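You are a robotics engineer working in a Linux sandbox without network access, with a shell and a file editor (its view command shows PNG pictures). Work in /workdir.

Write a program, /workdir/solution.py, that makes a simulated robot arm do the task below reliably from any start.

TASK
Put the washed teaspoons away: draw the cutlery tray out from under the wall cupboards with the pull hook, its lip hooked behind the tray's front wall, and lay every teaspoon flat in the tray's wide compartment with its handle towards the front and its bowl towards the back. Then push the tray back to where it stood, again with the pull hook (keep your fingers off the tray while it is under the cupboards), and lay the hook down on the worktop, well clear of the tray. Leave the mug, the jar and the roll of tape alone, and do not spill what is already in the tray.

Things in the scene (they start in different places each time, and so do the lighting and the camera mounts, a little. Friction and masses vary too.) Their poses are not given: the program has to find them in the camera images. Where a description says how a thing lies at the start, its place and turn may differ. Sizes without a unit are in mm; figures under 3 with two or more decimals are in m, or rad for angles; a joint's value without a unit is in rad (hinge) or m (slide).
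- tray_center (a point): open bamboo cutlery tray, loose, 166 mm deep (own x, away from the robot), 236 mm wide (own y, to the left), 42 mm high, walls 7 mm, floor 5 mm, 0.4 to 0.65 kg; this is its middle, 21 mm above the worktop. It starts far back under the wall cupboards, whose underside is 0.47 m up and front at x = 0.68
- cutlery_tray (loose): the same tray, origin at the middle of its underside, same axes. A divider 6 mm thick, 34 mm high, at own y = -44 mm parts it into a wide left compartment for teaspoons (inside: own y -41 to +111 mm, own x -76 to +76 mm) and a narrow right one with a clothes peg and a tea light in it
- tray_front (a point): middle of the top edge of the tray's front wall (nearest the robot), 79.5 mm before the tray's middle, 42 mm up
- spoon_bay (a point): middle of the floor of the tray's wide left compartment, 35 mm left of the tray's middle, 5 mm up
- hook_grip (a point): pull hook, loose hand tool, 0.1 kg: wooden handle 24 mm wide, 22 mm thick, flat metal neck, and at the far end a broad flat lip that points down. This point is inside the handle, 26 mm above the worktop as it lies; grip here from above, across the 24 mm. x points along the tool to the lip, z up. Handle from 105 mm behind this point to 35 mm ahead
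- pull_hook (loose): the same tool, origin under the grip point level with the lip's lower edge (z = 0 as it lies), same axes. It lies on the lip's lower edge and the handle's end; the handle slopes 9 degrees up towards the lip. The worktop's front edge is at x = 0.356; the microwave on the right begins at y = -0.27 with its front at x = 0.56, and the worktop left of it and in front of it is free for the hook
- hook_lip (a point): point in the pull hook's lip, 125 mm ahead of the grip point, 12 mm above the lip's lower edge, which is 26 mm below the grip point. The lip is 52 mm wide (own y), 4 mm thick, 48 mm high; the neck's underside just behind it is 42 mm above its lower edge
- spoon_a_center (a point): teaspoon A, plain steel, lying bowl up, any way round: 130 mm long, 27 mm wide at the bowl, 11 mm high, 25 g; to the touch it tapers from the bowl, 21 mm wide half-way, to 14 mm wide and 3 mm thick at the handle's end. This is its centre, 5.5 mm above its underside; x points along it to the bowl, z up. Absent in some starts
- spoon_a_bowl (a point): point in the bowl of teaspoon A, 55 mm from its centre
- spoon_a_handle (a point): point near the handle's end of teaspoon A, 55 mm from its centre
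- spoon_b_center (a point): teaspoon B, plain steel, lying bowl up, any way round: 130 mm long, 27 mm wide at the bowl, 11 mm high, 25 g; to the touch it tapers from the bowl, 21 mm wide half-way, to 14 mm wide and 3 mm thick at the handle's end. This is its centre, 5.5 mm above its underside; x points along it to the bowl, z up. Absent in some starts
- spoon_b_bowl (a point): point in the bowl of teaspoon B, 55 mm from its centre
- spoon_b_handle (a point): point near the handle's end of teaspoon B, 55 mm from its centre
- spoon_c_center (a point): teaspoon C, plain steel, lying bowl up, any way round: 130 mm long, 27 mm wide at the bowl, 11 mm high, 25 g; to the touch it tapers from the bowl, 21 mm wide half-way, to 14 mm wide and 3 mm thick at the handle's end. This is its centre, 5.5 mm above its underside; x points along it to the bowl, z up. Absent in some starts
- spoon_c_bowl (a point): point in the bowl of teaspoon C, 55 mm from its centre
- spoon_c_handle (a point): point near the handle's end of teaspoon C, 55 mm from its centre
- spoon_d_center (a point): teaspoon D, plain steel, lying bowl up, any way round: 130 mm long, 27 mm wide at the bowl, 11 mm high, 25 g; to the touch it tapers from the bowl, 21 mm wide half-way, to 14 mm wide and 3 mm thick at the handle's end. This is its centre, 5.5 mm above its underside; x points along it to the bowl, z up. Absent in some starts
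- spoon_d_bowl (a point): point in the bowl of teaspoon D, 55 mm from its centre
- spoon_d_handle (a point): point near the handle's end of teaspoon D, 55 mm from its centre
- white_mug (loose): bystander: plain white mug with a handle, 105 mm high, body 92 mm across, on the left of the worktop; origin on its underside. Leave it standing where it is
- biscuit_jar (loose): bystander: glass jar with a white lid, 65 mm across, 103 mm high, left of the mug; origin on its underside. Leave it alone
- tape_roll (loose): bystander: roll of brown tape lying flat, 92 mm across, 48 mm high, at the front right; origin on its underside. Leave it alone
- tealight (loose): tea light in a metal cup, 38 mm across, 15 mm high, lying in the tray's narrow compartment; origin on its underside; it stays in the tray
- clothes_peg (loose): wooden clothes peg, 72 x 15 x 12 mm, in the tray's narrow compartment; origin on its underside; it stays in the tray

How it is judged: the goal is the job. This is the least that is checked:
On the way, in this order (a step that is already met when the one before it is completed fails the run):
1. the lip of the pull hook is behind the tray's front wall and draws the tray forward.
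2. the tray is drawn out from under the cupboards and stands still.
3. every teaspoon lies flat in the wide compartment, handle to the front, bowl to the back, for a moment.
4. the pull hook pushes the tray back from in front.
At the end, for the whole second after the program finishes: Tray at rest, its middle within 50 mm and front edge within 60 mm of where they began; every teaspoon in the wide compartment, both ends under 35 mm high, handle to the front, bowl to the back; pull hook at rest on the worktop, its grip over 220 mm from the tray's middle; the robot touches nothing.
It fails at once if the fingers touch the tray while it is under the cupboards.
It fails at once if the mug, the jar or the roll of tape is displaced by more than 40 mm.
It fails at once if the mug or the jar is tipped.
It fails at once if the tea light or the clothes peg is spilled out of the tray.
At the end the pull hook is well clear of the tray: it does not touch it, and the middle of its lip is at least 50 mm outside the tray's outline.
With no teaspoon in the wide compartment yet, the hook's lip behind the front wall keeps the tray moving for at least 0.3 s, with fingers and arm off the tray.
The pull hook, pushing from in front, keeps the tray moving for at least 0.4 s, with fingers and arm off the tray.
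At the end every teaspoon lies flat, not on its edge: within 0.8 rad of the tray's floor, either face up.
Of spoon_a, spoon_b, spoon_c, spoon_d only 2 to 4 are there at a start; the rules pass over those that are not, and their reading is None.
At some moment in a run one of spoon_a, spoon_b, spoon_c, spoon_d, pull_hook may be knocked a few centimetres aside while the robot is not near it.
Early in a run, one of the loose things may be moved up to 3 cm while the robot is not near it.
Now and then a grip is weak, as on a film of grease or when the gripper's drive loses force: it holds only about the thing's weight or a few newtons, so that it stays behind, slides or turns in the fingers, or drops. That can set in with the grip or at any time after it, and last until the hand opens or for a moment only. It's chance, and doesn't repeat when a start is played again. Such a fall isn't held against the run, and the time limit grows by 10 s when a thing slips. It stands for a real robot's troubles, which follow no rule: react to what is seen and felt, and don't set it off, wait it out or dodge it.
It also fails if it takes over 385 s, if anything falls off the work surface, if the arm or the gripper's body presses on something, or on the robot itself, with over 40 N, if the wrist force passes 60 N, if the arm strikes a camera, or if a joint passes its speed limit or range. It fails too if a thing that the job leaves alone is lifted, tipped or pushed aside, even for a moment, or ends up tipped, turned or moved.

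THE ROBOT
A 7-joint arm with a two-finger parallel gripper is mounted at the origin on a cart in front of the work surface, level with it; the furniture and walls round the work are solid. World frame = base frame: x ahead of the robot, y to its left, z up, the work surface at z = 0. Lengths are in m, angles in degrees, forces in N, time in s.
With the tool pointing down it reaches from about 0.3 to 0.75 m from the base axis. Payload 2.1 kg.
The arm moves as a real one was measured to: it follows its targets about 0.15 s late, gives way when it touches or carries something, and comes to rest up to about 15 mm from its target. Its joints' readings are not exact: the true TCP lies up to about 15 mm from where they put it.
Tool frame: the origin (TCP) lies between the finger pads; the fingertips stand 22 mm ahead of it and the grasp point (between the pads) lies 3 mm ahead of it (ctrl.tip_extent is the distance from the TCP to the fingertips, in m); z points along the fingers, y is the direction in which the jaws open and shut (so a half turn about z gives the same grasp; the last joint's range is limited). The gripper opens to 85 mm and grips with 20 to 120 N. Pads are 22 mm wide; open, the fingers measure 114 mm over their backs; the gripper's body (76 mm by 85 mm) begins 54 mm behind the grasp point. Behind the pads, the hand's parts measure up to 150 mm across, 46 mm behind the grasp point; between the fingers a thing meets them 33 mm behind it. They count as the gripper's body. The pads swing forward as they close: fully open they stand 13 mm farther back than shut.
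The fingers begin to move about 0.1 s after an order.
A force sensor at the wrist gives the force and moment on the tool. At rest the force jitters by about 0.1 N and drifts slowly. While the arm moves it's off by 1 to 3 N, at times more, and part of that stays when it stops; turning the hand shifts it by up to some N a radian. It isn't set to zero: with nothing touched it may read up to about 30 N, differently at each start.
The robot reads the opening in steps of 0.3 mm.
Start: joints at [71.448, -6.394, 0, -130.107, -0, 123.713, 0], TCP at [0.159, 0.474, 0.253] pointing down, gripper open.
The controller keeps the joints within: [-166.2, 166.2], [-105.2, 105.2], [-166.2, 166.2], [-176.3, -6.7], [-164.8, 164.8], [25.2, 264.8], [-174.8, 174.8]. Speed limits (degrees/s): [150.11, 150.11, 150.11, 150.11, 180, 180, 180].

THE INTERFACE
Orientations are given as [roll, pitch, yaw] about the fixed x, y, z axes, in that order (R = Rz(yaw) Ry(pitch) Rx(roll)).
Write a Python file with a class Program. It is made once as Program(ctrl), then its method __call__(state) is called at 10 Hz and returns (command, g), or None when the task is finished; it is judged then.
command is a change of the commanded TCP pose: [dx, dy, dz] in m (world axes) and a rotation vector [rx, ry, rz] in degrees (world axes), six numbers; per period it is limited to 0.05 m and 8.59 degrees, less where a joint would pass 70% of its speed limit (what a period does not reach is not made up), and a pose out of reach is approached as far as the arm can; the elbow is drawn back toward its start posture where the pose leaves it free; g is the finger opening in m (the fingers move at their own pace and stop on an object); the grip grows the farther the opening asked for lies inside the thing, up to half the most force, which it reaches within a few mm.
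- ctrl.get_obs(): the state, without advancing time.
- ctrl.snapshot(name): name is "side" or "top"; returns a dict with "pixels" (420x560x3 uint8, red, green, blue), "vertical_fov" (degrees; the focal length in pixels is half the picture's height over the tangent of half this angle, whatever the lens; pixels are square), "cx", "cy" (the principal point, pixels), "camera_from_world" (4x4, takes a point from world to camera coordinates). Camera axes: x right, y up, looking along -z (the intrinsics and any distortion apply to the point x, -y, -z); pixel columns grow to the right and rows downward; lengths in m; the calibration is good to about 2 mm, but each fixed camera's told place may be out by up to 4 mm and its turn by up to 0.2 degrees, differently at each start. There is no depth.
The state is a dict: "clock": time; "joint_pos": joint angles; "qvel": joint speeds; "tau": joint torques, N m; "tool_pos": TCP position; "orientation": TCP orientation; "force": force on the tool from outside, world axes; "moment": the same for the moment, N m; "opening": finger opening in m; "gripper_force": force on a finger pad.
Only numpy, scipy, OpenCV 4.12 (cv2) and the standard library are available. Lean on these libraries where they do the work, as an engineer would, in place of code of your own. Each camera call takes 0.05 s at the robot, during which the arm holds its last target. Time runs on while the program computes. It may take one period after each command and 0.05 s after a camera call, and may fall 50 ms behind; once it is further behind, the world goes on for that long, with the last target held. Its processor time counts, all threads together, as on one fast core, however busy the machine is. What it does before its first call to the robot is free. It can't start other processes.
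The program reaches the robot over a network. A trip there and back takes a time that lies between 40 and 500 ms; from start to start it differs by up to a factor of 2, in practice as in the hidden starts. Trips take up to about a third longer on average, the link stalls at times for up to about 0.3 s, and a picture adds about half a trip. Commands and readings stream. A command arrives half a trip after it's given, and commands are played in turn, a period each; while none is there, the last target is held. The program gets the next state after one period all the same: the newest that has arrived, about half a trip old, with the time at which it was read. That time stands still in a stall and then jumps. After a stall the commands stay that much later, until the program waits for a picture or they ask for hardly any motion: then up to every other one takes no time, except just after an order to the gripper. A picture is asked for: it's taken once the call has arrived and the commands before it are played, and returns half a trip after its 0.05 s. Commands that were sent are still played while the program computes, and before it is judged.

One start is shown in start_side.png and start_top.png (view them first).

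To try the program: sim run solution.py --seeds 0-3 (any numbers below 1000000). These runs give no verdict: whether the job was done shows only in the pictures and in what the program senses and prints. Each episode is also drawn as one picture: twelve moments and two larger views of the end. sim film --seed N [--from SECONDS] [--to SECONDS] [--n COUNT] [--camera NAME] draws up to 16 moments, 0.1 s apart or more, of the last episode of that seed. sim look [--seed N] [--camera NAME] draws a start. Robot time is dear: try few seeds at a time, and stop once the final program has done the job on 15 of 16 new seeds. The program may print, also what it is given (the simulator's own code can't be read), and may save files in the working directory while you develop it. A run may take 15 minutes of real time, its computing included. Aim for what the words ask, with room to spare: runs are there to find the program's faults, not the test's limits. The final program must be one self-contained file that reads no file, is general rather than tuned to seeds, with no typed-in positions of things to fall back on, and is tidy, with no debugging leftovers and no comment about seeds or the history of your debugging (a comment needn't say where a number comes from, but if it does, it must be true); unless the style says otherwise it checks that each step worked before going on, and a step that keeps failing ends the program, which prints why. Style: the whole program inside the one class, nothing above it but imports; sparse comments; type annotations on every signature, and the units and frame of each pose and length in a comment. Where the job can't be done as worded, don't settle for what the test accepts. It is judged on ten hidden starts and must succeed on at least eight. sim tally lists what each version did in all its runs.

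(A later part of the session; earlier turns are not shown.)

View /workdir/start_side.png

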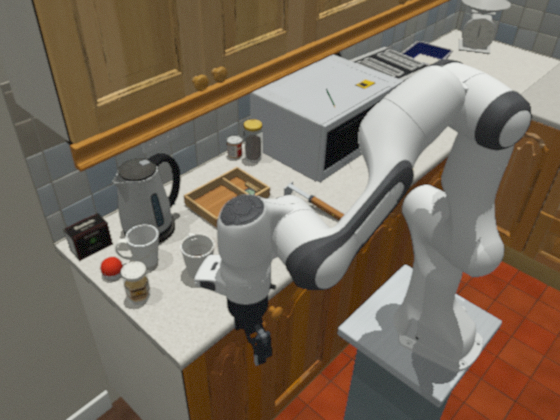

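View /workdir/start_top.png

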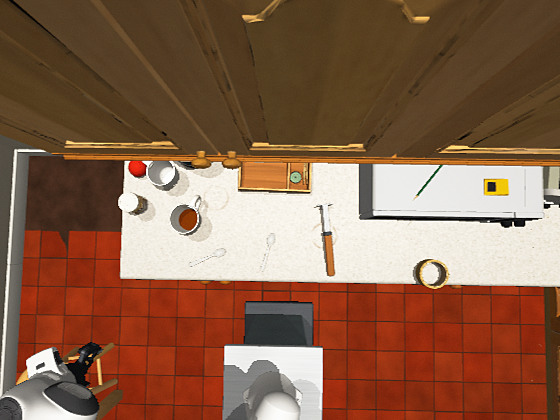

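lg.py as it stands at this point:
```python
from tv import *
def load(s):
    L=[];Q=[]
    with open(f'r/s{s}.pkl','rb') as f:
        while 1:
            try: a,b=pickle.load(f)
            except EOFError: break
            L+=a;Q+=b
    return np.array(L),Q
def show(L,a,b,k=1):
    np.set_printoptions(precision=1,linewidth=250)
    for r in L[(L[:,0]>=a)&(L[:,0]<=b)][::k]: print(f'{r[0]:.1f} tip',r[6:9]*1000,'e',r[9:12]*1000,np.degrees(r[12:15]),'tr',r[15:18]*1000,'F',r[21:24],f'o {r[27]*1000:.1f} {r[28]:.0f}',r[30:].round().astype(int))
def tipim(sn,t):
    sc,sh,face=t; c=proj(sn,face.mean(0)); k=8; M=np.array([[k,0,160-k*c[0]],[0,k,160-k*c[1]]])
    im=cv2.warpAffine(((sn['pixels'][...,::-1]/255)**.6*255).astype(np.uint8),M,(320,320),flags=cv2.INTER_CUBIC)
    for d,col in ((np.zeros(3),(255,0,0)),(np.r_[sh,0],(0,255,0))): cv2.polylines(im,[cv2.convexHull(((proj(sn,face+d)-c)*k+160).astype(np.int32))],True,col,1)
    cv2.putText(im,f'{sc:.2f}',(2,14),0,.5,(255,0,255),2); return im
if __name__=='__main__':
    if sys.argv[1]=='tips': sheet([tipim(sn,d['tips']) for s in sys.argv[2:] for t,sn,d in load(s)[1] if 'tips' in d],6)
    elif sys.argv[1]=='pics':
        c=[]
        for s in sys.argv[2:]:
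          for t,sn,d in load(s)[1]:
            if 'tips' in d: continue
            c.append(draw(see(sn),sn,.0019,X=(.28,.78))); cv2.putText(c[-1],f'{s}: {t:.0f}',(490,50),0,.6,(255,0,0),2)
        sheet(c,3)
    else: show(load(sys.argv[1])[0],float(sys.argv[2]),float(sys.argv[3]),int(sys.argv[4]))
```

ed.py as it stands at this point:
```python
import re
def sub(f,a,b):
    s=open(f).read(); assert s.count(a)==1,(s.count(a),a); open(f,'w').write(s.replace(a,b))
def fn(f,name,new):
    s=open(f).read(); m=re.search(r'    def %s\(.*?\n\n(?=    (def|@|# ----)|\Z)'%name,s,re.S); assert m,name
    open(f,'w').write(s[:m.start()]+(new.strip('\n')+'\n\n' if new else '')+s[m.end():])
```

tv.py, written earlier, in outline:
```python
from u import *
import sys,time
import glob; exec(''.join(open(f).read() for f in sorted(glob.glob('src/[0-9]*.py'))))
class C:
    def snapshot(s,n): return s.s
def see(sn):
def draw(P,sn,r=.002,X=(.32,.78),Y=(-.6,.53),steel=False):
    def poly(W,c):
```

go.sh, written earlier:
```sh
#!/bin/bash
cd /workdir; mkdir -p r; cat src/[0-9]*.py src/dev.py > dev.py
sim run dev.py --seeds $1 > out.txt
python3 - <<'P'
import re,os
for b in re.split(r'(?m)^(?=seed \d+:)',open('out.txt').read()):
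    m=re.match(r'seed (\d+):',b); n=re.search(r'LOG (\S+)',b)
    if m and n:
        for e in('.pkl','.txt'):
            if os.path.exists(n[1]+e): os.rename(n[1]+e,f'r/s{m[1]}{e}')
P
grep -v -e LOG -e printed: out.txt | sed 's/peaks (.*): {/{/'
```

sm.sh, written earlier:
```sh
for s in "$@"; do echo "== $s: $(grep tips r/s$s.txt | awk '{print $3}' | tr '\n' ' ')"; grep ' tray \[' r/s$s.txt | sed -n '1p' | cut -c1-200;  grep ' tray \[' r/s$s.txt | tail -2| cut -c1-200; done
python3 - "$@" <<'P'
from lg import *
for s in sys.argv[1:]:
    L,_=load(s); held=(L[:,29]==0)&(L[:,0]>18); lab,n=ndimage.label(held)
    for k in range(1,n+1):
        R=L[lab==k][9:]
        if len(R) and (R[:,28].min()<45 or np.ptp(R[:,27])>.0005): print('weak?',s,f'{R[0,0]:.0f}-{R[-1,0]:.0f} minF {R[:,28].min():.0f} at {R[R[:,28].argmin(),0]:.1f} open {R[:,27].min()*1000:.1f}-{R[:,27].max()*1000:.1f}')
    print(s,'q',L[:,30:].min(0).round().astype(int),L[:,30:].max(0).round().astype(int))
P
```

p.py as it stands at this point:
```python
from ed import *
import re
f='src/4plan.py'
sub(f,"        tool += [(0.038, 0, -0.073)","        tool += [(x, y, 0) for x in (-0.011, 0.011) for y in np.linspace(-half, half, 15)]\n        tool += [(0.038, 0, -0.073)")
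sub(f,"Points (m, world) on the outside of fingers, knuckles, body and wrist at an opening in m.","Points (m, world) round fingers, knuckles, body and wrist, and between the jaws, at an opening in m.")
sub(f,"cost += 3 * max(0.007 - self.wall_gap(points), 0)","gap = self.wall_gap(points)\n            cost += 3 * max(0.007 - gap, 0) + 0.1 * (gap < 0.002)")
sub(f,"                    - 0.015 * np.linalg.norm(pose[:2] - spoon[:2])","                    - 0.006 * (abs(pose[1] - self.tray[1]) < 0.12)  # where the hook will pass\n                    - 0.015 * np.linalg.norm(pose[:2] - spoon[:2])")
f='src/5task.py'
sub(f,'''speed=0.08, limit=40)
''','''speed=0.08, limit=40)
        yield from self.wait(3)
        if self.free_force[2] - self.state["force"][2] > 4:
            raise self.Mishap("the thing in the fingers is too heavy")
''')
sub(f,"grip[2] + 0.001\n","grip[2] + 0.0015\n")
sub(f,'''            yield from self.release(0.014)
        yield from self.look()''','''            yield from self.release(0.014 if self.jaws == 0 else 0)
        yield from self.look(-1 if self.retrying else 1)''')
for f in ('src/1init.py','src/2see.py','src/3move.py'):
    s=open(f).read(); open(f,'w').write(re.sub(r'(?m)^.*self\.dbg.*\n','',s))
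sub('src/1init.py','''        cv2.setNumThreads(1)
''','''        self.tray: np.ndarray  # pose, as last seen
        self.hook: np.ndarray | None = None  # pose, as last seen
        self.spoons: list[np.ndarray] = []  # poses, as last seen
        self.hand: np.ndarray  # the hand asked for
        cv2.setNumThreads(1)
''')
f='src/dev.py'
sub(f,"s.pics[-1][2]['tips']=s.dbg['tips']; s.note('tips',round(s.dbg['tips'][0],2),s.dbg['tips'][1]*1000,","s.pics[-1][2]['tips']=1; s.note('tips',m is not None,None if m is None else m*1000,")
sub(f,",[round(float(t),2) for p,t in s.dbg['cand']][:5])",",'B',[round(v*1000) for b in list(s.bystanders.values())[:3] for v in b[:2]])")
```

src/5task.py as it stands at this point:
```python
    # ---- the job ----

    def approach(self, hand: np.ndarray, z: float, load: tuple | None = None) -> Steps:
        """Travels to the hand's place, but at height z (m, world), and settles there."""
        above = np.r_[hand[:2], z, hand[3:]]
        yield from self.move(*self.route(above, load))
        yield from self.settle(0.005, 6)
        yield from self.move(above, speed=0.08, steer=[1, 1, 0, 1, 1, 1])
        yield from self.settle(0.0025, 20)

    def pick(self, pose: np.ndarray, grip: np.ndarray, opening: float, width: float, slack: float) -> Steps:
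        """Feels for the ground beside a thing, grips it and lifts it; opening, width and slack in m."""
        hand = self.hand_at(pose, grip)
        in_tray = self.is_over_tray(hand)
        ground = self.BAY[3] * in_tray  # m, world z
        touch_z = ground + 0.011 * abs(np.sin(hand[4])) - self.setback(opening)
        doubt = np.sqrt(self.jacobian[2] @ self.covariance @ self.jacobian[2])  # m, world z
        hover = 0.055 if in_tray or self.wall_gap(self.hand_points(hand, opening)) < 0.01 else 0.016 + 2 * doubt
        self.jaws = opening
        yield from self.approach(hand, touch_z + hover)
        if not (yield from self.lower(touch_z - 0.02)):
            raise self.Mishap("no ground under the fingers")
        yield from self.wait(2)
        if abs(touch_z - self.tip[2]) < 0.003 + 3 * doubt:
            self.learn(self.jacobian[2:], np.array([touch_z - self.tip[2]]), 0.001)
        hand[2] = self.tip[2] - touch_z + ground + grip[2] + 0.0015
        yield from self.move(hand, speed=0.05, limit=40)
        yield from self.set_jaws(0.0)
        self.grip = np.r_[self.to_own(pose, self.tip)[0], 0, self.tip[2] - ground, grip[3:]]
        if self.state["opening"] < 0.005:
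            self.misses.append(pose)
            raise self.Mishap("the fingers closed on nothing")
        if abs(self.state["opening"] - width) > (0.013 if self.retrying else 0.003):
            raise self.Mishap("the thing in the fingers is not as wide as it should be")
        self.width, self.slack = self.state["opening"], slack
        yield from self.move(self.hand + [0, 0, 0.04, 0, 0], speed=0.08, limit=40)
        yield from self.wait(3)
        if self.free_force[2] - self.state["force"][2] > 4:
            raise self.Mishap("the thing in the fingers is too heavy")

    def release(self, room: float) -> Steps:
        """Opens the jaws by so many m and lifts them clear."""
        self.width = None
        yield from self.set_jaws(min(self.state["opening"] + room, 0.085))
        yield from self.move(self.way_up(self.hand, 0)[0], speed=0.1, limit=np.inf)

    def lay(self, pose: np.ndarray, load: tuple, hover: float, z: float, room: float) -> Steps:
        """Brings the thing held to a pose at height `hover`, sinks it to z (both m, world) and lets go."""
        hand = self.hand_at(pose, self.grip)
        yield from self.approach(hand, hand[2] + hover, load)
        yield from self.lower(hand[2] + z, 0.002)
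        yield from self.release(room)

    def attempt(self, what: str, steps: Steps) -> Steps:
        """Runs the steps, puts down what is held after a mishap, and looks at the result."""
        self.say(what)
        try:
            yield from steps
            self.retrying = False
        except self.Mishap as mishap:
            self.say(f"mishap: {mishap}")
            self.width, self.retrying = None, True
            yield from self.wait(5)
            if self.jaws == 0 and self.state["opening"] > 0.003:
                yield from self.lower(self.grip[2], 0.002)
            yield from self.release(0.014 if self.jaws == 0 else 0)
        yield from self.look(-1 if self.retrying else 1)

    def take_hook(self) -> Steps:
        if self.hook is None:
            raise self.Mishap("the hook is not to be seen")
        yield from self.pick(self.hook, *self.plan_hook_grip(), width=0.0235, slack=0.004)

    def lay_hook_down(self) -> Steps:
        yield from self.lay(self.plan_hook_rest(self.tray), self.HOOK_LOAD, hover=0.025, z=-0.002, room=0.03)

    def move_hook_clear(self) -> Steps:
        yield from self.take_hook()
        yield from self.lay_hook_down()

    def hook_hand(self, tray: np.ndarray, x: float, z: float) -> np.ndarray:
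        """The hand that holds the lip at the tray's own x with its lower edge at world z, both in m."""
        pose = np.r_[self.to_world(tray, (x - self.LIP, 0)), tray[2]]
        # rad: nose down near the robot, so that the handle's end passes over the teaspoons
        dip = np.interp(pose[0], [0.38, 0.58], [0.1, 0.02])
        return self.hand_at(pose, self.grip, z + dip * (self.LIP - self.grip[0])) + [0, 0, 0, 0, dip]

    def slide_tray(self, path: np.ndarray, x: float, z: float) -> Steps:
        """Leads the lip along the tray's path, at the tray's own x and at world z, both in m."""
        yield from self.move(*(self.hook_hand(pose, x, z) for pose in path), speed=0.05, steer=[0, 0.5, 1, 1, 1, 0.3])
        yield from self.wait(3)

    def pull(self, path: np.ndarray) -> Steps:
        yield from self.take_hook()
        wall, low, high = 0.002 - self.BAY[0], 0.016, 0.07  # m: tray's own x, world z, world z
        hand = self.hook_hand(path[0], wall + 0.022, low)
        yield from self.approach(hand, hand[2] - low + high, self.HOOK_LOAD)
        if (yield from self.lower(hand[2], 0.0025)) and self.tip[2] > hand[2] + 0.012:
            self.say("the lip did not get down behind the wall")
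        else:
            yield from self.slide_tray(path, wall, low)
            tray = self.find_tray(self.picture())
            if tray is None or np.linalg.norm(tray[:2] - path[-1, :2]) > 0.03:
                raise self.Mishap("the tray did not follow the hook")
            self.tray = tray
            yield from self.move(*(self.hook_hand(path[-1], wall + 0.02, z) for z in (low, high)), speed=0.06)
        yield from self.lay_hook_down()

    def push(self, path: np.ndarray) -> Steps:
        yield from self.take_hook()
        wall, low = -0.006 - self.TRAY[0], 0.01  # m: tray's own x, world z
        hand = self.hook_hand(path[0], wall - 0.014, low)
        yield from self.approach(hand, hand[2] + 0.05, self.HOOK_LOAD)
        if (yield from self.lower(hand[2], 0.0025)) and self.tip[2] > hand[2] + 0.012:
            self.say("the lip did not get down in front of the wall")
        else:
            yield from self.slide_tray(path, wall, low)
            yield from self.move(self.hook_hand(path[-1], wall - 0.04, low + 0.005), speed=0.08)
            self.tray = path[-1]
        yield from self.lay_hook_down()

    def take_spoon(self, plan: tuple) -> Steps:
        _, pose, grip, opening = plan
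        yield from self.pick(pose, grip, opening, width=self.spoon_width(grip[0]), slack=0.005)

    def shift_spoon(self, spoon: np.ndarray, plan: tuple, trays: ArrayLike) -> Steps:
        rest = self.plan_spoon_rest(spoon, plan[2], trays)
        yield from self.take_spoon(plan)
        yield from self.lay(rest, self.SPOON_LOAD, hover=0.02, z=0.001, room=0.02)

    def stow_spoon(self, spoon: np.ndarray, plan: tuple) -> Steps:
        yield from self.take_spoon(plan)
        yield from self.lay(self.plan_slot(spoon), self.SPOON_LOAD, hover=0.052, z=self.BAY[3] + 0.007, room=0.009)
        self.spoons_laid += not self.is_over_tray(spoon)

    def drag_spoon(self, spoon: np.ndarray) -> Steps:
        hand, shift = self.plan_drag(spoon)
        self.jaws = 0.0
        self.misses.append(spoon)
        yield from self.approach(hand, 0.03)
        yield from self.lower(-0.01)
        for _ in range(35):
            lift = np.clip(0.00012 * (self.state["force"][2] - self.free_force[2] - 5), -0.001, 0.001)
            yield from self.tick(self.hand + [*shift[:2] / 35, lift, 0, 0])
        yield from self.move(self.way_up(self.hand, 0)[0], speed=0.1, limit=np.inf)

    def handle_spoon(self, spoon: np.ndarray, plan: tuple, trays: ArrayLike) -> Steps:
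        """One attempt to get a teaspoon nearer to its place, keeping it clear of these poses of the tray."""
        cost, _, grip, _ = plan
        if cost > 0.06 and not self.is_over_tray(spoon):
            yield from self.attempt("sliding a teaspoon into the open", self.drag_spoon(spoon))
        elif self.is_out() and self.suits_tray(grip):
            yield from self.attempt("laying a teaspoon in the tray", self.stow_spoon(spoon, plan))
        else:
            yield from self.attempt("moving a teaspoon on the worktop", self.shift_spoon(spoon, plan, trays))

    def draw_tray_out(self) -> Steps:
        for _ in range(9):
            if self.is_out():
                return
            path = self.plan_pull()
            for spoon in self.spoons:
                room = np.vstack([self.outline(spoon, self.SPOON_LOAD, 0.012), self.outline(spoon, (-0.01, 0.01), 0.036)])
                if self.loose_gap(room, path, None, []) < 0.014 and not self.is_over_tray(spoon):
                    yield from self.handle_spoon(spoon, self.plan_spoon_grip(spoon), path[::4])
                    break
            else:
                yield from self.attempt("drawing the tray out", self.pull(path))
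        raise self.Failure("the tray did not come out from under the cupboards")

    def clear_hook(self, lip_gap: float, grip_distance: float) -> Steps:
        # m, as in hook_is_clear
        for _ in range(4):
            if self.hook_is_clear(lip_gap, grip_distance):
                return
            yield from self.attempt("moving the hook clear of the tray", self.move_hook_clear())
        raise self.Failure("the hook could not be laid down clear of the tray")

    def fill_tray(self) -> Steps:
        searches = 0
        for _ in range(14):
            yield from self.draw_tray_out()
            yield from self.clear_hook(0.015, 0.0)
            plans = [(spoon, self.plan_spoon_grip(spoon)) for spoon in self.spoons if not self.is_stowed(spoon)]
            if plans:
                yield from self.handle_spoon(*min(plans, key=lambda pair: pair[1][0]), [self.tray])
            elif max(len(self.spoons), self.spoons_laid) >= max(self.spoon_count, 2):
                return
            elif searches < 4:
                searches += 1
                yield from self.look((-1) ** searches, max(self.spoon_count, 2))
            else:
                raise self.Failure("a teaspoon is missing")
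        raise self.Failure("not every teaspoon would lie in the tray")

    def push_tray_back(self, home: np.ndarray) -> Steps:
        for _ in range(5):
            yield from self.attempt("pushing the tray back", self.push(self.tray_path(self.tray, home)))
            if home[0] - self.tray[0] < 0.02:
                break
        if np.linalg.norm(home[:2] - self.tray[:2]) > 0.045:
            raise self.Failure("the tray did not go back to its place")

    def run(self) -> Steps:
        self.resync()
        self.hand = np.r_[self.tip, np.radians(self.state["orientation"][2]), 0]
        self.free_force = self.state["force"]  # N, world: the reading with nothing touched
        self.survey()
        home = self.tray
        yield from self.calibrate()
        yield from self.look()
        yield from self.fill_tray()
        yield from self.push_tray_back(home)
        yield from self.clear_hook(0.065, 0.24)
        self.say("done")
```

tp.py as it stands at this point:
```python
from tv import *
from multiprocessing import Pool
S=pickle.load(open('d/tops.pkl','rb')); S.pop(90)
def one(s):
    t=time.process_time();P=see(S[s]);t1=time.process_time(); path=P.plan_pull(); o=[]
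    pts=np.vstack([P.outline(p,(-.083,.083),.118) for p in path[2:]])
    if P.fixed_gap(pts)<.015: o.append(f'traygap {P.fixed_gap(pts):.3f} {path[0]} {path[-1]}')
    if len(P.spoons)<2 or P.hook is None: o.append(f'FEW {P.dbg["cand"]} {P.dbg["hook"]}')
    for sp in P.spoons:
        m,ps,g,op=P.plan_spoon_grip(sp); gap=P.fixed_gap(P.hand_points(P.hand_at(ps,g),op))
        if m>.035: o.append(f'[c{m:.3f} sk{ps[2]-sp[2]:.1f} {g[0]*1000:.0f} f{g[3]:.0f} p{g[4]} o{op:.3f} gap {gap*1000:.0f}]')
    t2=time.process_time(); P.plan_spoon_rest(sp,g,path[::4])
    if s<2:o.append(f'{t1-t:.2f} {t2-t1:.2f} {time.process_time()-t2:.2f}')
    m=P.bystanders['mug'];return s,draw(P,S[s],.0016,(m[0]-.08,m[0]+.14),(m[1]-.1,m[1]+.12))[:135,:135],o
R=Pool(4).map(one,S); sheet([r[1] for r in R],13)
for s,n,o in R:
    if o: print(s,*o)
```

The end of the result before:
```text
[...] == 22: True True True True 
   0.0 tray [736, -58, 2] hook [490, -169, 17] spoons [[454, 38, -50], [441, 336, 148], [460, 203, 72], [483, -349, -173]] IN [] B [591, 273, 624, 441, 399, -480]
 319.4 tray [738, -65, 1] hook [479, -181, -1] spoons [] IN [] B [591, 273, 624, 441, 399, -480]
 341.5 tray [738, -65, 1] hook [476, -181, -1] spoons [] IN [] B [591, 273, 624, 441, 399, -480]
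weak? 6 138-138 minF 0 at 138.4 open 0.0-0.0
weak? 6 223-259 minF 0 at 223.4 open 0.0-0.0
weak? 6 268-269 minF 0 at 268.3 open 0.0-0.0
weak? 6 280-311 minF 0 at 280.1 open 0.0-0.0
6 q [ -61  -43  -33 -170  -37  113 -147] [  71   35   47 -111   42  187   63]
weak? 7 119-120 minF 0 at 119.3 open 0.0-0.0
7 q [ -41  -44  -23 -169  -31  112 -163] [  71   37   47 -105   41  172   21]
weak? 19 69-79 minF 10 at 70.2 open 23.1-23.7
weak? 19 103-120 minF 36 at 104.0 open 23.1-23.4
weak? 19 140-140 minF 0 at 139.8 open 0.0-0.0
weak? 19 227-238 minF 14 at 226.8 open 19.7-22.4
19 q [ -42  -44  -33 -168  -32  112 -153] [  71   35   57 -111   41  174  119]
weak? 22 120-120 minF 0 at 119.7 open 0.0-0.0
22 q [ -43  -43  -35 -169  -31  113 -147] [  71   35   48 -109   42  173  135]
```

```bash
cd /workdir; python3 -c "
from lg import *
for t,sn,d in load(98)[1]:
    if 'tips' not in d: print(round(t),np.array(see(sn).bystanders['mug'][:2])*1000,end='; ')"
cat > p.py <<'E'
from ed import *
f='src/4plan.py'
fn(f,'tray_path','''
    def tray_path(start: np.ndarray, goal: ArrayLike, crab: float) -> np.ndarray:
        """Poses from start towards goal on a curve gentle enough for the lip to steer the tray, crabbing by rad."""
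        run = goal[0] - start[0]
        headings = start[2] + crab + np.array([0, np.clip(goal[2] - start[2], -2 * abs(run), 2 * abs(run))])
        drift = start[1] + run * np.tan(headings.mean())
        y = drift + np.clip(goal[1] - drift, -0.5 * run ** 2, 0.5 * run ** 2)
        curve = interpolate.CubicHermiteSpline([0, 1], [start[1], y], run * np.tan(headings))
        share = np.linspace(0, 1, 9)
        return np.c_[start[0] + run * share, curve(share), np.arctan(curve(share, 1) / run) - crab]
''')
fn(f,'plan_pull','''
    def plan_slide(self, goals: list, end_cost: Callable) -> np.ndarray:
        """The tray's path towards one of the goal poses that keeps best clear of the mug and its handle."""
        def cost(option: tuple[np.ndarray, float]) -> float:
            path, crab = option
            points = np.vstack([self.outline(pose, (-self.TRAY[0], self.TRAY[0]), self.TRAY[1]) for pose in path[1:]])
            from_mug = np.linalg.norm(points[:, :2] - self.bystanders["mug"][:2], axis=1).min()
            return (end_cost(path[-1]) + 0.06 * crab + 0.03 * np.abs(np.diff(path[:, 2])).sum()
                    - 5 * min(self.fixed_gap(points), 0.02) - min(from_mug, 0.095))

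        return min(((self.tray_path(self.tray, goal, crab), crab)
                    for goal, crab in product(goals, (0, 0.12, 0.26))), key=cost)[0]

    def plan_pull(self) -> np.ndarray:
        x = min(self.OUT_X, self.tray[0] - 0.02)  # m, world
        goals = [(x - 0.08 * abs(yaw), y, yaw)
                 for y, yaw in product(np.arange(-0.07, 0.09, 0.01), np.arange(-0.1, 0.16, 0.05))]
        return self.plan_slide(goals, lambda end: 0.3 * abs(end[1] - 0.02) + 0.03 * abs(end[2]))

    def plan_push(self, home: np.ndarray) -> np.ndarray:
        goals = [home + [0, y, yaw] for y, yaw in product((0, -0.008, -0.016), (0, 0.05))]
        return self.plan_slide(goals, lambda end: 1.5 * abs(end[1] - home[1]) + 0.2 * abs(end[2] - home[2]))
''')
fn(f,'plan_hook_rest','''
    def plan_hook_rest(self, shun: np.ndarray | None) -> np.ndarray:
        """A free pose for the hook, off the pose to shun and by choice between the tray and the microwave."""
        def detour(pose: tuple) -> float:
            return 0.008 * abs(pose[2]) + 0.1 * abs(pose[0] - 0.49) + 0.01 * abs(pose[1] + 0.18)

        poses = product((0.42, 0.45, 0.475, 0.49), np.arange(-0.35, 0.1, 0.015), (-1.4, -0.9, -0.15, 0, 0.15, 0.9, 1.4))
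        best, best_cost = None, np.inf
        for pose in sorted(poses, key=detour):
            if detour(pose) >= best_cost:
                break
            body = np.vstack([self.outline(pose, self.HOOK_LOAD, 0.012), self.outline(pose, (self.LIP,) * 2, 0.026)])
            from_tray = self.loose_gap(body, [self.tray], None, [])
            cost = (detour(pose) + 2 * max(0.025 - from_tray, 0) + 3 * max(self.EDGE_X + 0.012 - body[:, 0].min(), 0)
                    + (0.15 if self.is_out() else 2) * max(0.08 - from_tray, 0))
            if cost < best_cost:
                points = np.vstack([body, self.hand_points(self.hand_at(pose, self.grip), 0.06)])
                cost += 2 * max(0.03 - self.fixed_gap(points), 0)
                cost += max(0.03 - self.loose_gap(points, [], shun, self.spoons), 0)
            if cost < best_cost:
                best, best_cost = pose, cost
        return np.array(best)
''')
f='src/5task.py'
sub(f,"def lay_hook_down(self)","def lay_hook_down(self, shun: np.ndarray | None = None)")
sub(f,"self.plan_hook_rest(self.tray)","self.plan_hook_rest(shun)")
sub(f,'''        yield from self.take_hook()
        yield from self.lay_hook_down()''','''        yield from self.take_hook()
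        yield from self.lay_hook_down(shun=self.hook)''')
sub(f,"self.push(self.tray_path(self.tray, home))","self.push(self.plan_push(home))")
sub(f,'''        if cost > 0.06 and not self.is_over_tray(spoon):
''','''        hemmed_in = cost > 0.06 and not self.is_over_tray(spoon)
        if hemmed_in and self.loose_gap(self.outline(spoon, self.SPOON_LOAD, 0.012), [], self.hook, []) < 0.015:
            yield from self.attempt("moving the hook away from a teaspoon", self.move_hook_clear())
        elif hemmed_in:
''')
sub(f,'''                searches += 1
''','''                searches += 1
                if searches == 3:
                    yield from self.attempt("looking under the hook for a teaspoon", self.move_hook_clear())
''')
sub(f,'''                room = np.vstack([self.outline(spoon, self.SPOON_LOAD, 0.012), self.outline(spoon, (-0.01, 0.01), 0.036)])
''','''                fingers = self.outline(spoon, (-0.01, 0.01), 0.036)
                room = np.vstack([self.outline(spoon, self.SPOON_LOAD, 0.012), fingers])
''')
sub(f,"self.clear_hook(0.065, 0.24)","self.clear_hook(0.06, 0.235)")
open('tp.py','w').write('''
from tv import *
from multiprocessing import Pool
S=pickle.load(open('d/tops.pkl','rb')); S.pop(90)
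def one(s):
    P=see(S[s]);t=time.process_time(); home=P.tray; path=P.plan_pull(); P.grip=P.plan_hook_grip()[0]
    gap=lambda path:P.fixed_gap(np.vstack([P.outline(p,(-.083,.083),.118) for p in path]))
    P.tray=path[-1]; P.spoons=[x for x in P.spoons if abs(x[1])>.2]; r=P.plan_hook_rest(None); P.hook=r; ok1=P.hook_is_clear(.025,0); back=P.plan_push(home); P.tray=back[-1]; P.spoons=[]; P.hook=P.plan_hook_rest(None)
    return s,gap(path),gap(back),np.linalg.norm(back[-1,:2]-home[:2]),ok1,P.hook_is_clear(.075,.25),*r,*P.hook,time.process_time()-t
R=np.array(Pool(4).map(one,S)); np.set_printoptions(precision=3)
print(R[(R[:,1:3].min(1)<.019)|(R[:,3]>.009)|(R[:,4:6].min(1)==0)]); print(np.unique(R[:,8],return_counts=True),np.unique(R[:,11],return_counts=True),R[:,-1].max())
''')
E
python3 p.py; OMP_NUM_THREADS=1 python3 tp.py; ./go.sh 98,22,14 | grep -v drawn; bash sm.sh 98 22 14;  ./go.sh 6 src/fault.py| grep -v drawn; bash sm.sh 6
```

```text
0 [564. 153.]; 17 [564. 153.]; 41 [546. 156.]; 54 [546. 156.]; 80 [546. 156.]; 103 [546. 156.]; 139 [546. 156.]; [[98.     0.     0.017  0.03   1.     1.     0.45  -0.335 -1.4    0.49  -0.185  0.     0.323]]
(array([-1.4 , -0.15,  0.  ,  0.15,  0.9 ]), array([ 1,  6, 93, 12,  3])) (array([-0.9 , -0.15,  0.  ,  0.15,  0.9 ]), array([11,  5, 80, 17,  2])) 0.401088350000002
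seed 98: ran (145.93 s, 6.94 s of it while the program computed)
  {'wrist_N': 13.52, 'joint_speed': 0.48}
     18.5 s  drawing the tray out
     57.5 s  laying a teaspoon in the tray
     83.9 s  laying a teaspoon in the tray
    106.9 s  pushing the tray back
    144.4 s  done
seed 22: ran (228.01 s, 11.48 s of it while the program computed)
  {'wrist_N': 19.92, 'joint_speed': 0.48}
     17.7 s  moving a teaspoon on the worktop
     40.4 s  drawing the tray out
     76.2 s  laying a teaspoon in the tray
    102.1 s  laying a teaspoon in the tray
    126.2 s  laying a teaspoon in the tray
    151.0 s  laying a teaspoon in the tray
    176.9 s  moving a teaspoon on the worktop
    186.7 s  mishap: the fingers closed on nothing
    192.8 s  pushing the tray back
    226.5 s  done
seed 14: ran (138.88 s, 6.83 s of it while the program computed)
  {'wrist_N': 13.79, 'joint_speed': 0.47}
     18.2 s  drawing the tray out
     54.6 s  laying a teaspoon in the tray
     77.4 s  laying a teaspoon in the tray
    101.9 s  pushing the tray back
    137.4 s  done
3 run
== 98: True True True True 
   0.0 tray [788, 19, -3] hook [531, -159, 14] spoons [[538, 394, 112], [487, 203, -139]] IN [] B [564, 153, 603, 450, 396, -519]
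 105.3 tray [564, -59, 8] hook [418, -294, -80] spoons [] IN [[-3, 12, -6], [8, 60, 3]] B [564, 153, 603, 450, 396, -519]
 142.7 tray [789, -9, -1] hook [488, -186, 3] spoons [] IN [] B [564, 153, 603, 450, 396, -519]
== 22: True True True True 
   0.0 tray [736, -58, 2] hook [490, -169, 17] spoons [[454, 38, -50], [441, 336, 148], [460, 203, 72], [483, -349, -173]] IN [] B [591, 273, 624, 441, 399, -480]
 191.3 tray [573, -60, -1] hook [418, -189, -79] spoons [] IN [[-8, 26, 14]] B [591, 273, 624, 441, 399, -480]
 225.1 tray [734, -60, 2] hook [489, 37, 50] spoons [] IN [] B [591, 273, 624, 441, 399, -480]
== 14: True True True True 
   0.0 tray [786, 16, 5] hook [521, -172, 14] spoons [[430, 369, 67], [517, 271, -172]] IN [] B [576, 171, 582, 402, 396, -504]
 100.4 tray [564, -13, 6] hook [456, -167, 5] spoons [] IN [[4, 58, 3], [2, 9, -2]] B [576, 171, 582, 402, 396, -504]
 135.6 tray [791, 19, 5] hook [491, -186, 1] spoons [] IN [] B [576, 171, 582, 402, 396, -504]
98 q [ -41  -44  -19 -170  -31  113 -147] [  71   40   48 -100   42  171  159]
weak? 22 85-96 minF 58 at 85.5 open 16.9-18.3
weak? 22 187-187 minF 0 at 186.8 open 0.0-0.0
22 q [ -43  -43  -35 -170  -36  113 -147] [  71   35   48 -109   42  172  137]
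14 q [ -42  -43  -20 -171  -31  112 -147] [  71   29   47 -114   41  174   16]
seed 6: ran (346.98 s, 19.76 s of it while the program computed)
  {'wrist_N': 29.71, 'joint_speed': 0.53}
     17.7 s  moving a teaspoon on the worktop
     39.3 s  moving a teaspoon on the worktop
     62.2 s  drawing the tray out
     77.5 s  INJECT pulldrop
     80.8 s  mishap: it slipped from the fingers
     86.3 s  drawing the tray out
    120.5 s  laying a teaspoon in the tray
    129.8 s  INJECT spoondrop
    132.0 s  mishap: it slipped from the fingers
    137.7 s  laying a teaspoon in the tray
    146.6 s  INJECT rim
    159.7 s  laying a teaspoon in the tray
    184.4 s  laying a teaspoon in the tray
    211.6 s  sliding a teaspoon into the open
    230.7 s  sliding a teaspoon into the open
    247.0 s  looking under the hook for a teaspoon
    273.4 s  laying a teaspoon in the tray
    281.4 s  mishap: the thing in the fingers is not as wide as it should be
    287.6 s  laying a teaspoon in the tray
    310.3 s  pushing the tray back
    345.5 s  done
1 run
== 6: True True True True 
   0.0 tray [746, 9, -1] hook [471, -85, 26] spoons [[484, 190, 137], [431, -320, 53], [478, 30, 72], [458, 327, 3]] IN [] B [618, 300, 615, 447, 405, -489]
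 309.0 tray [575, 8, 0] hook [491, -200, -1] spoons [] IN [[2, 49, -1], [3, -12, -3], [-2, 17, -3], [3, 77, -7]] B [618, 303, 615, 447, 405, -489]
 344.0 tray [750, 11, -1] hook [491, -201, 2] spoons [] IN [] B [618, 303, 615, 447, 405, -489]
weak? 6 81-81 minF 0 at 80.8 open 0.0-21.7
weak? 6 132-132 minF 0 at 132.4 open 0.0-0.0
weak? 6 214-245 minF 0 at 213.5 open 0.0-0.0
6 q [ -41  -44 -128 -170  -70  113 -147] [ 111   35   47 -111   42  183   63]
```

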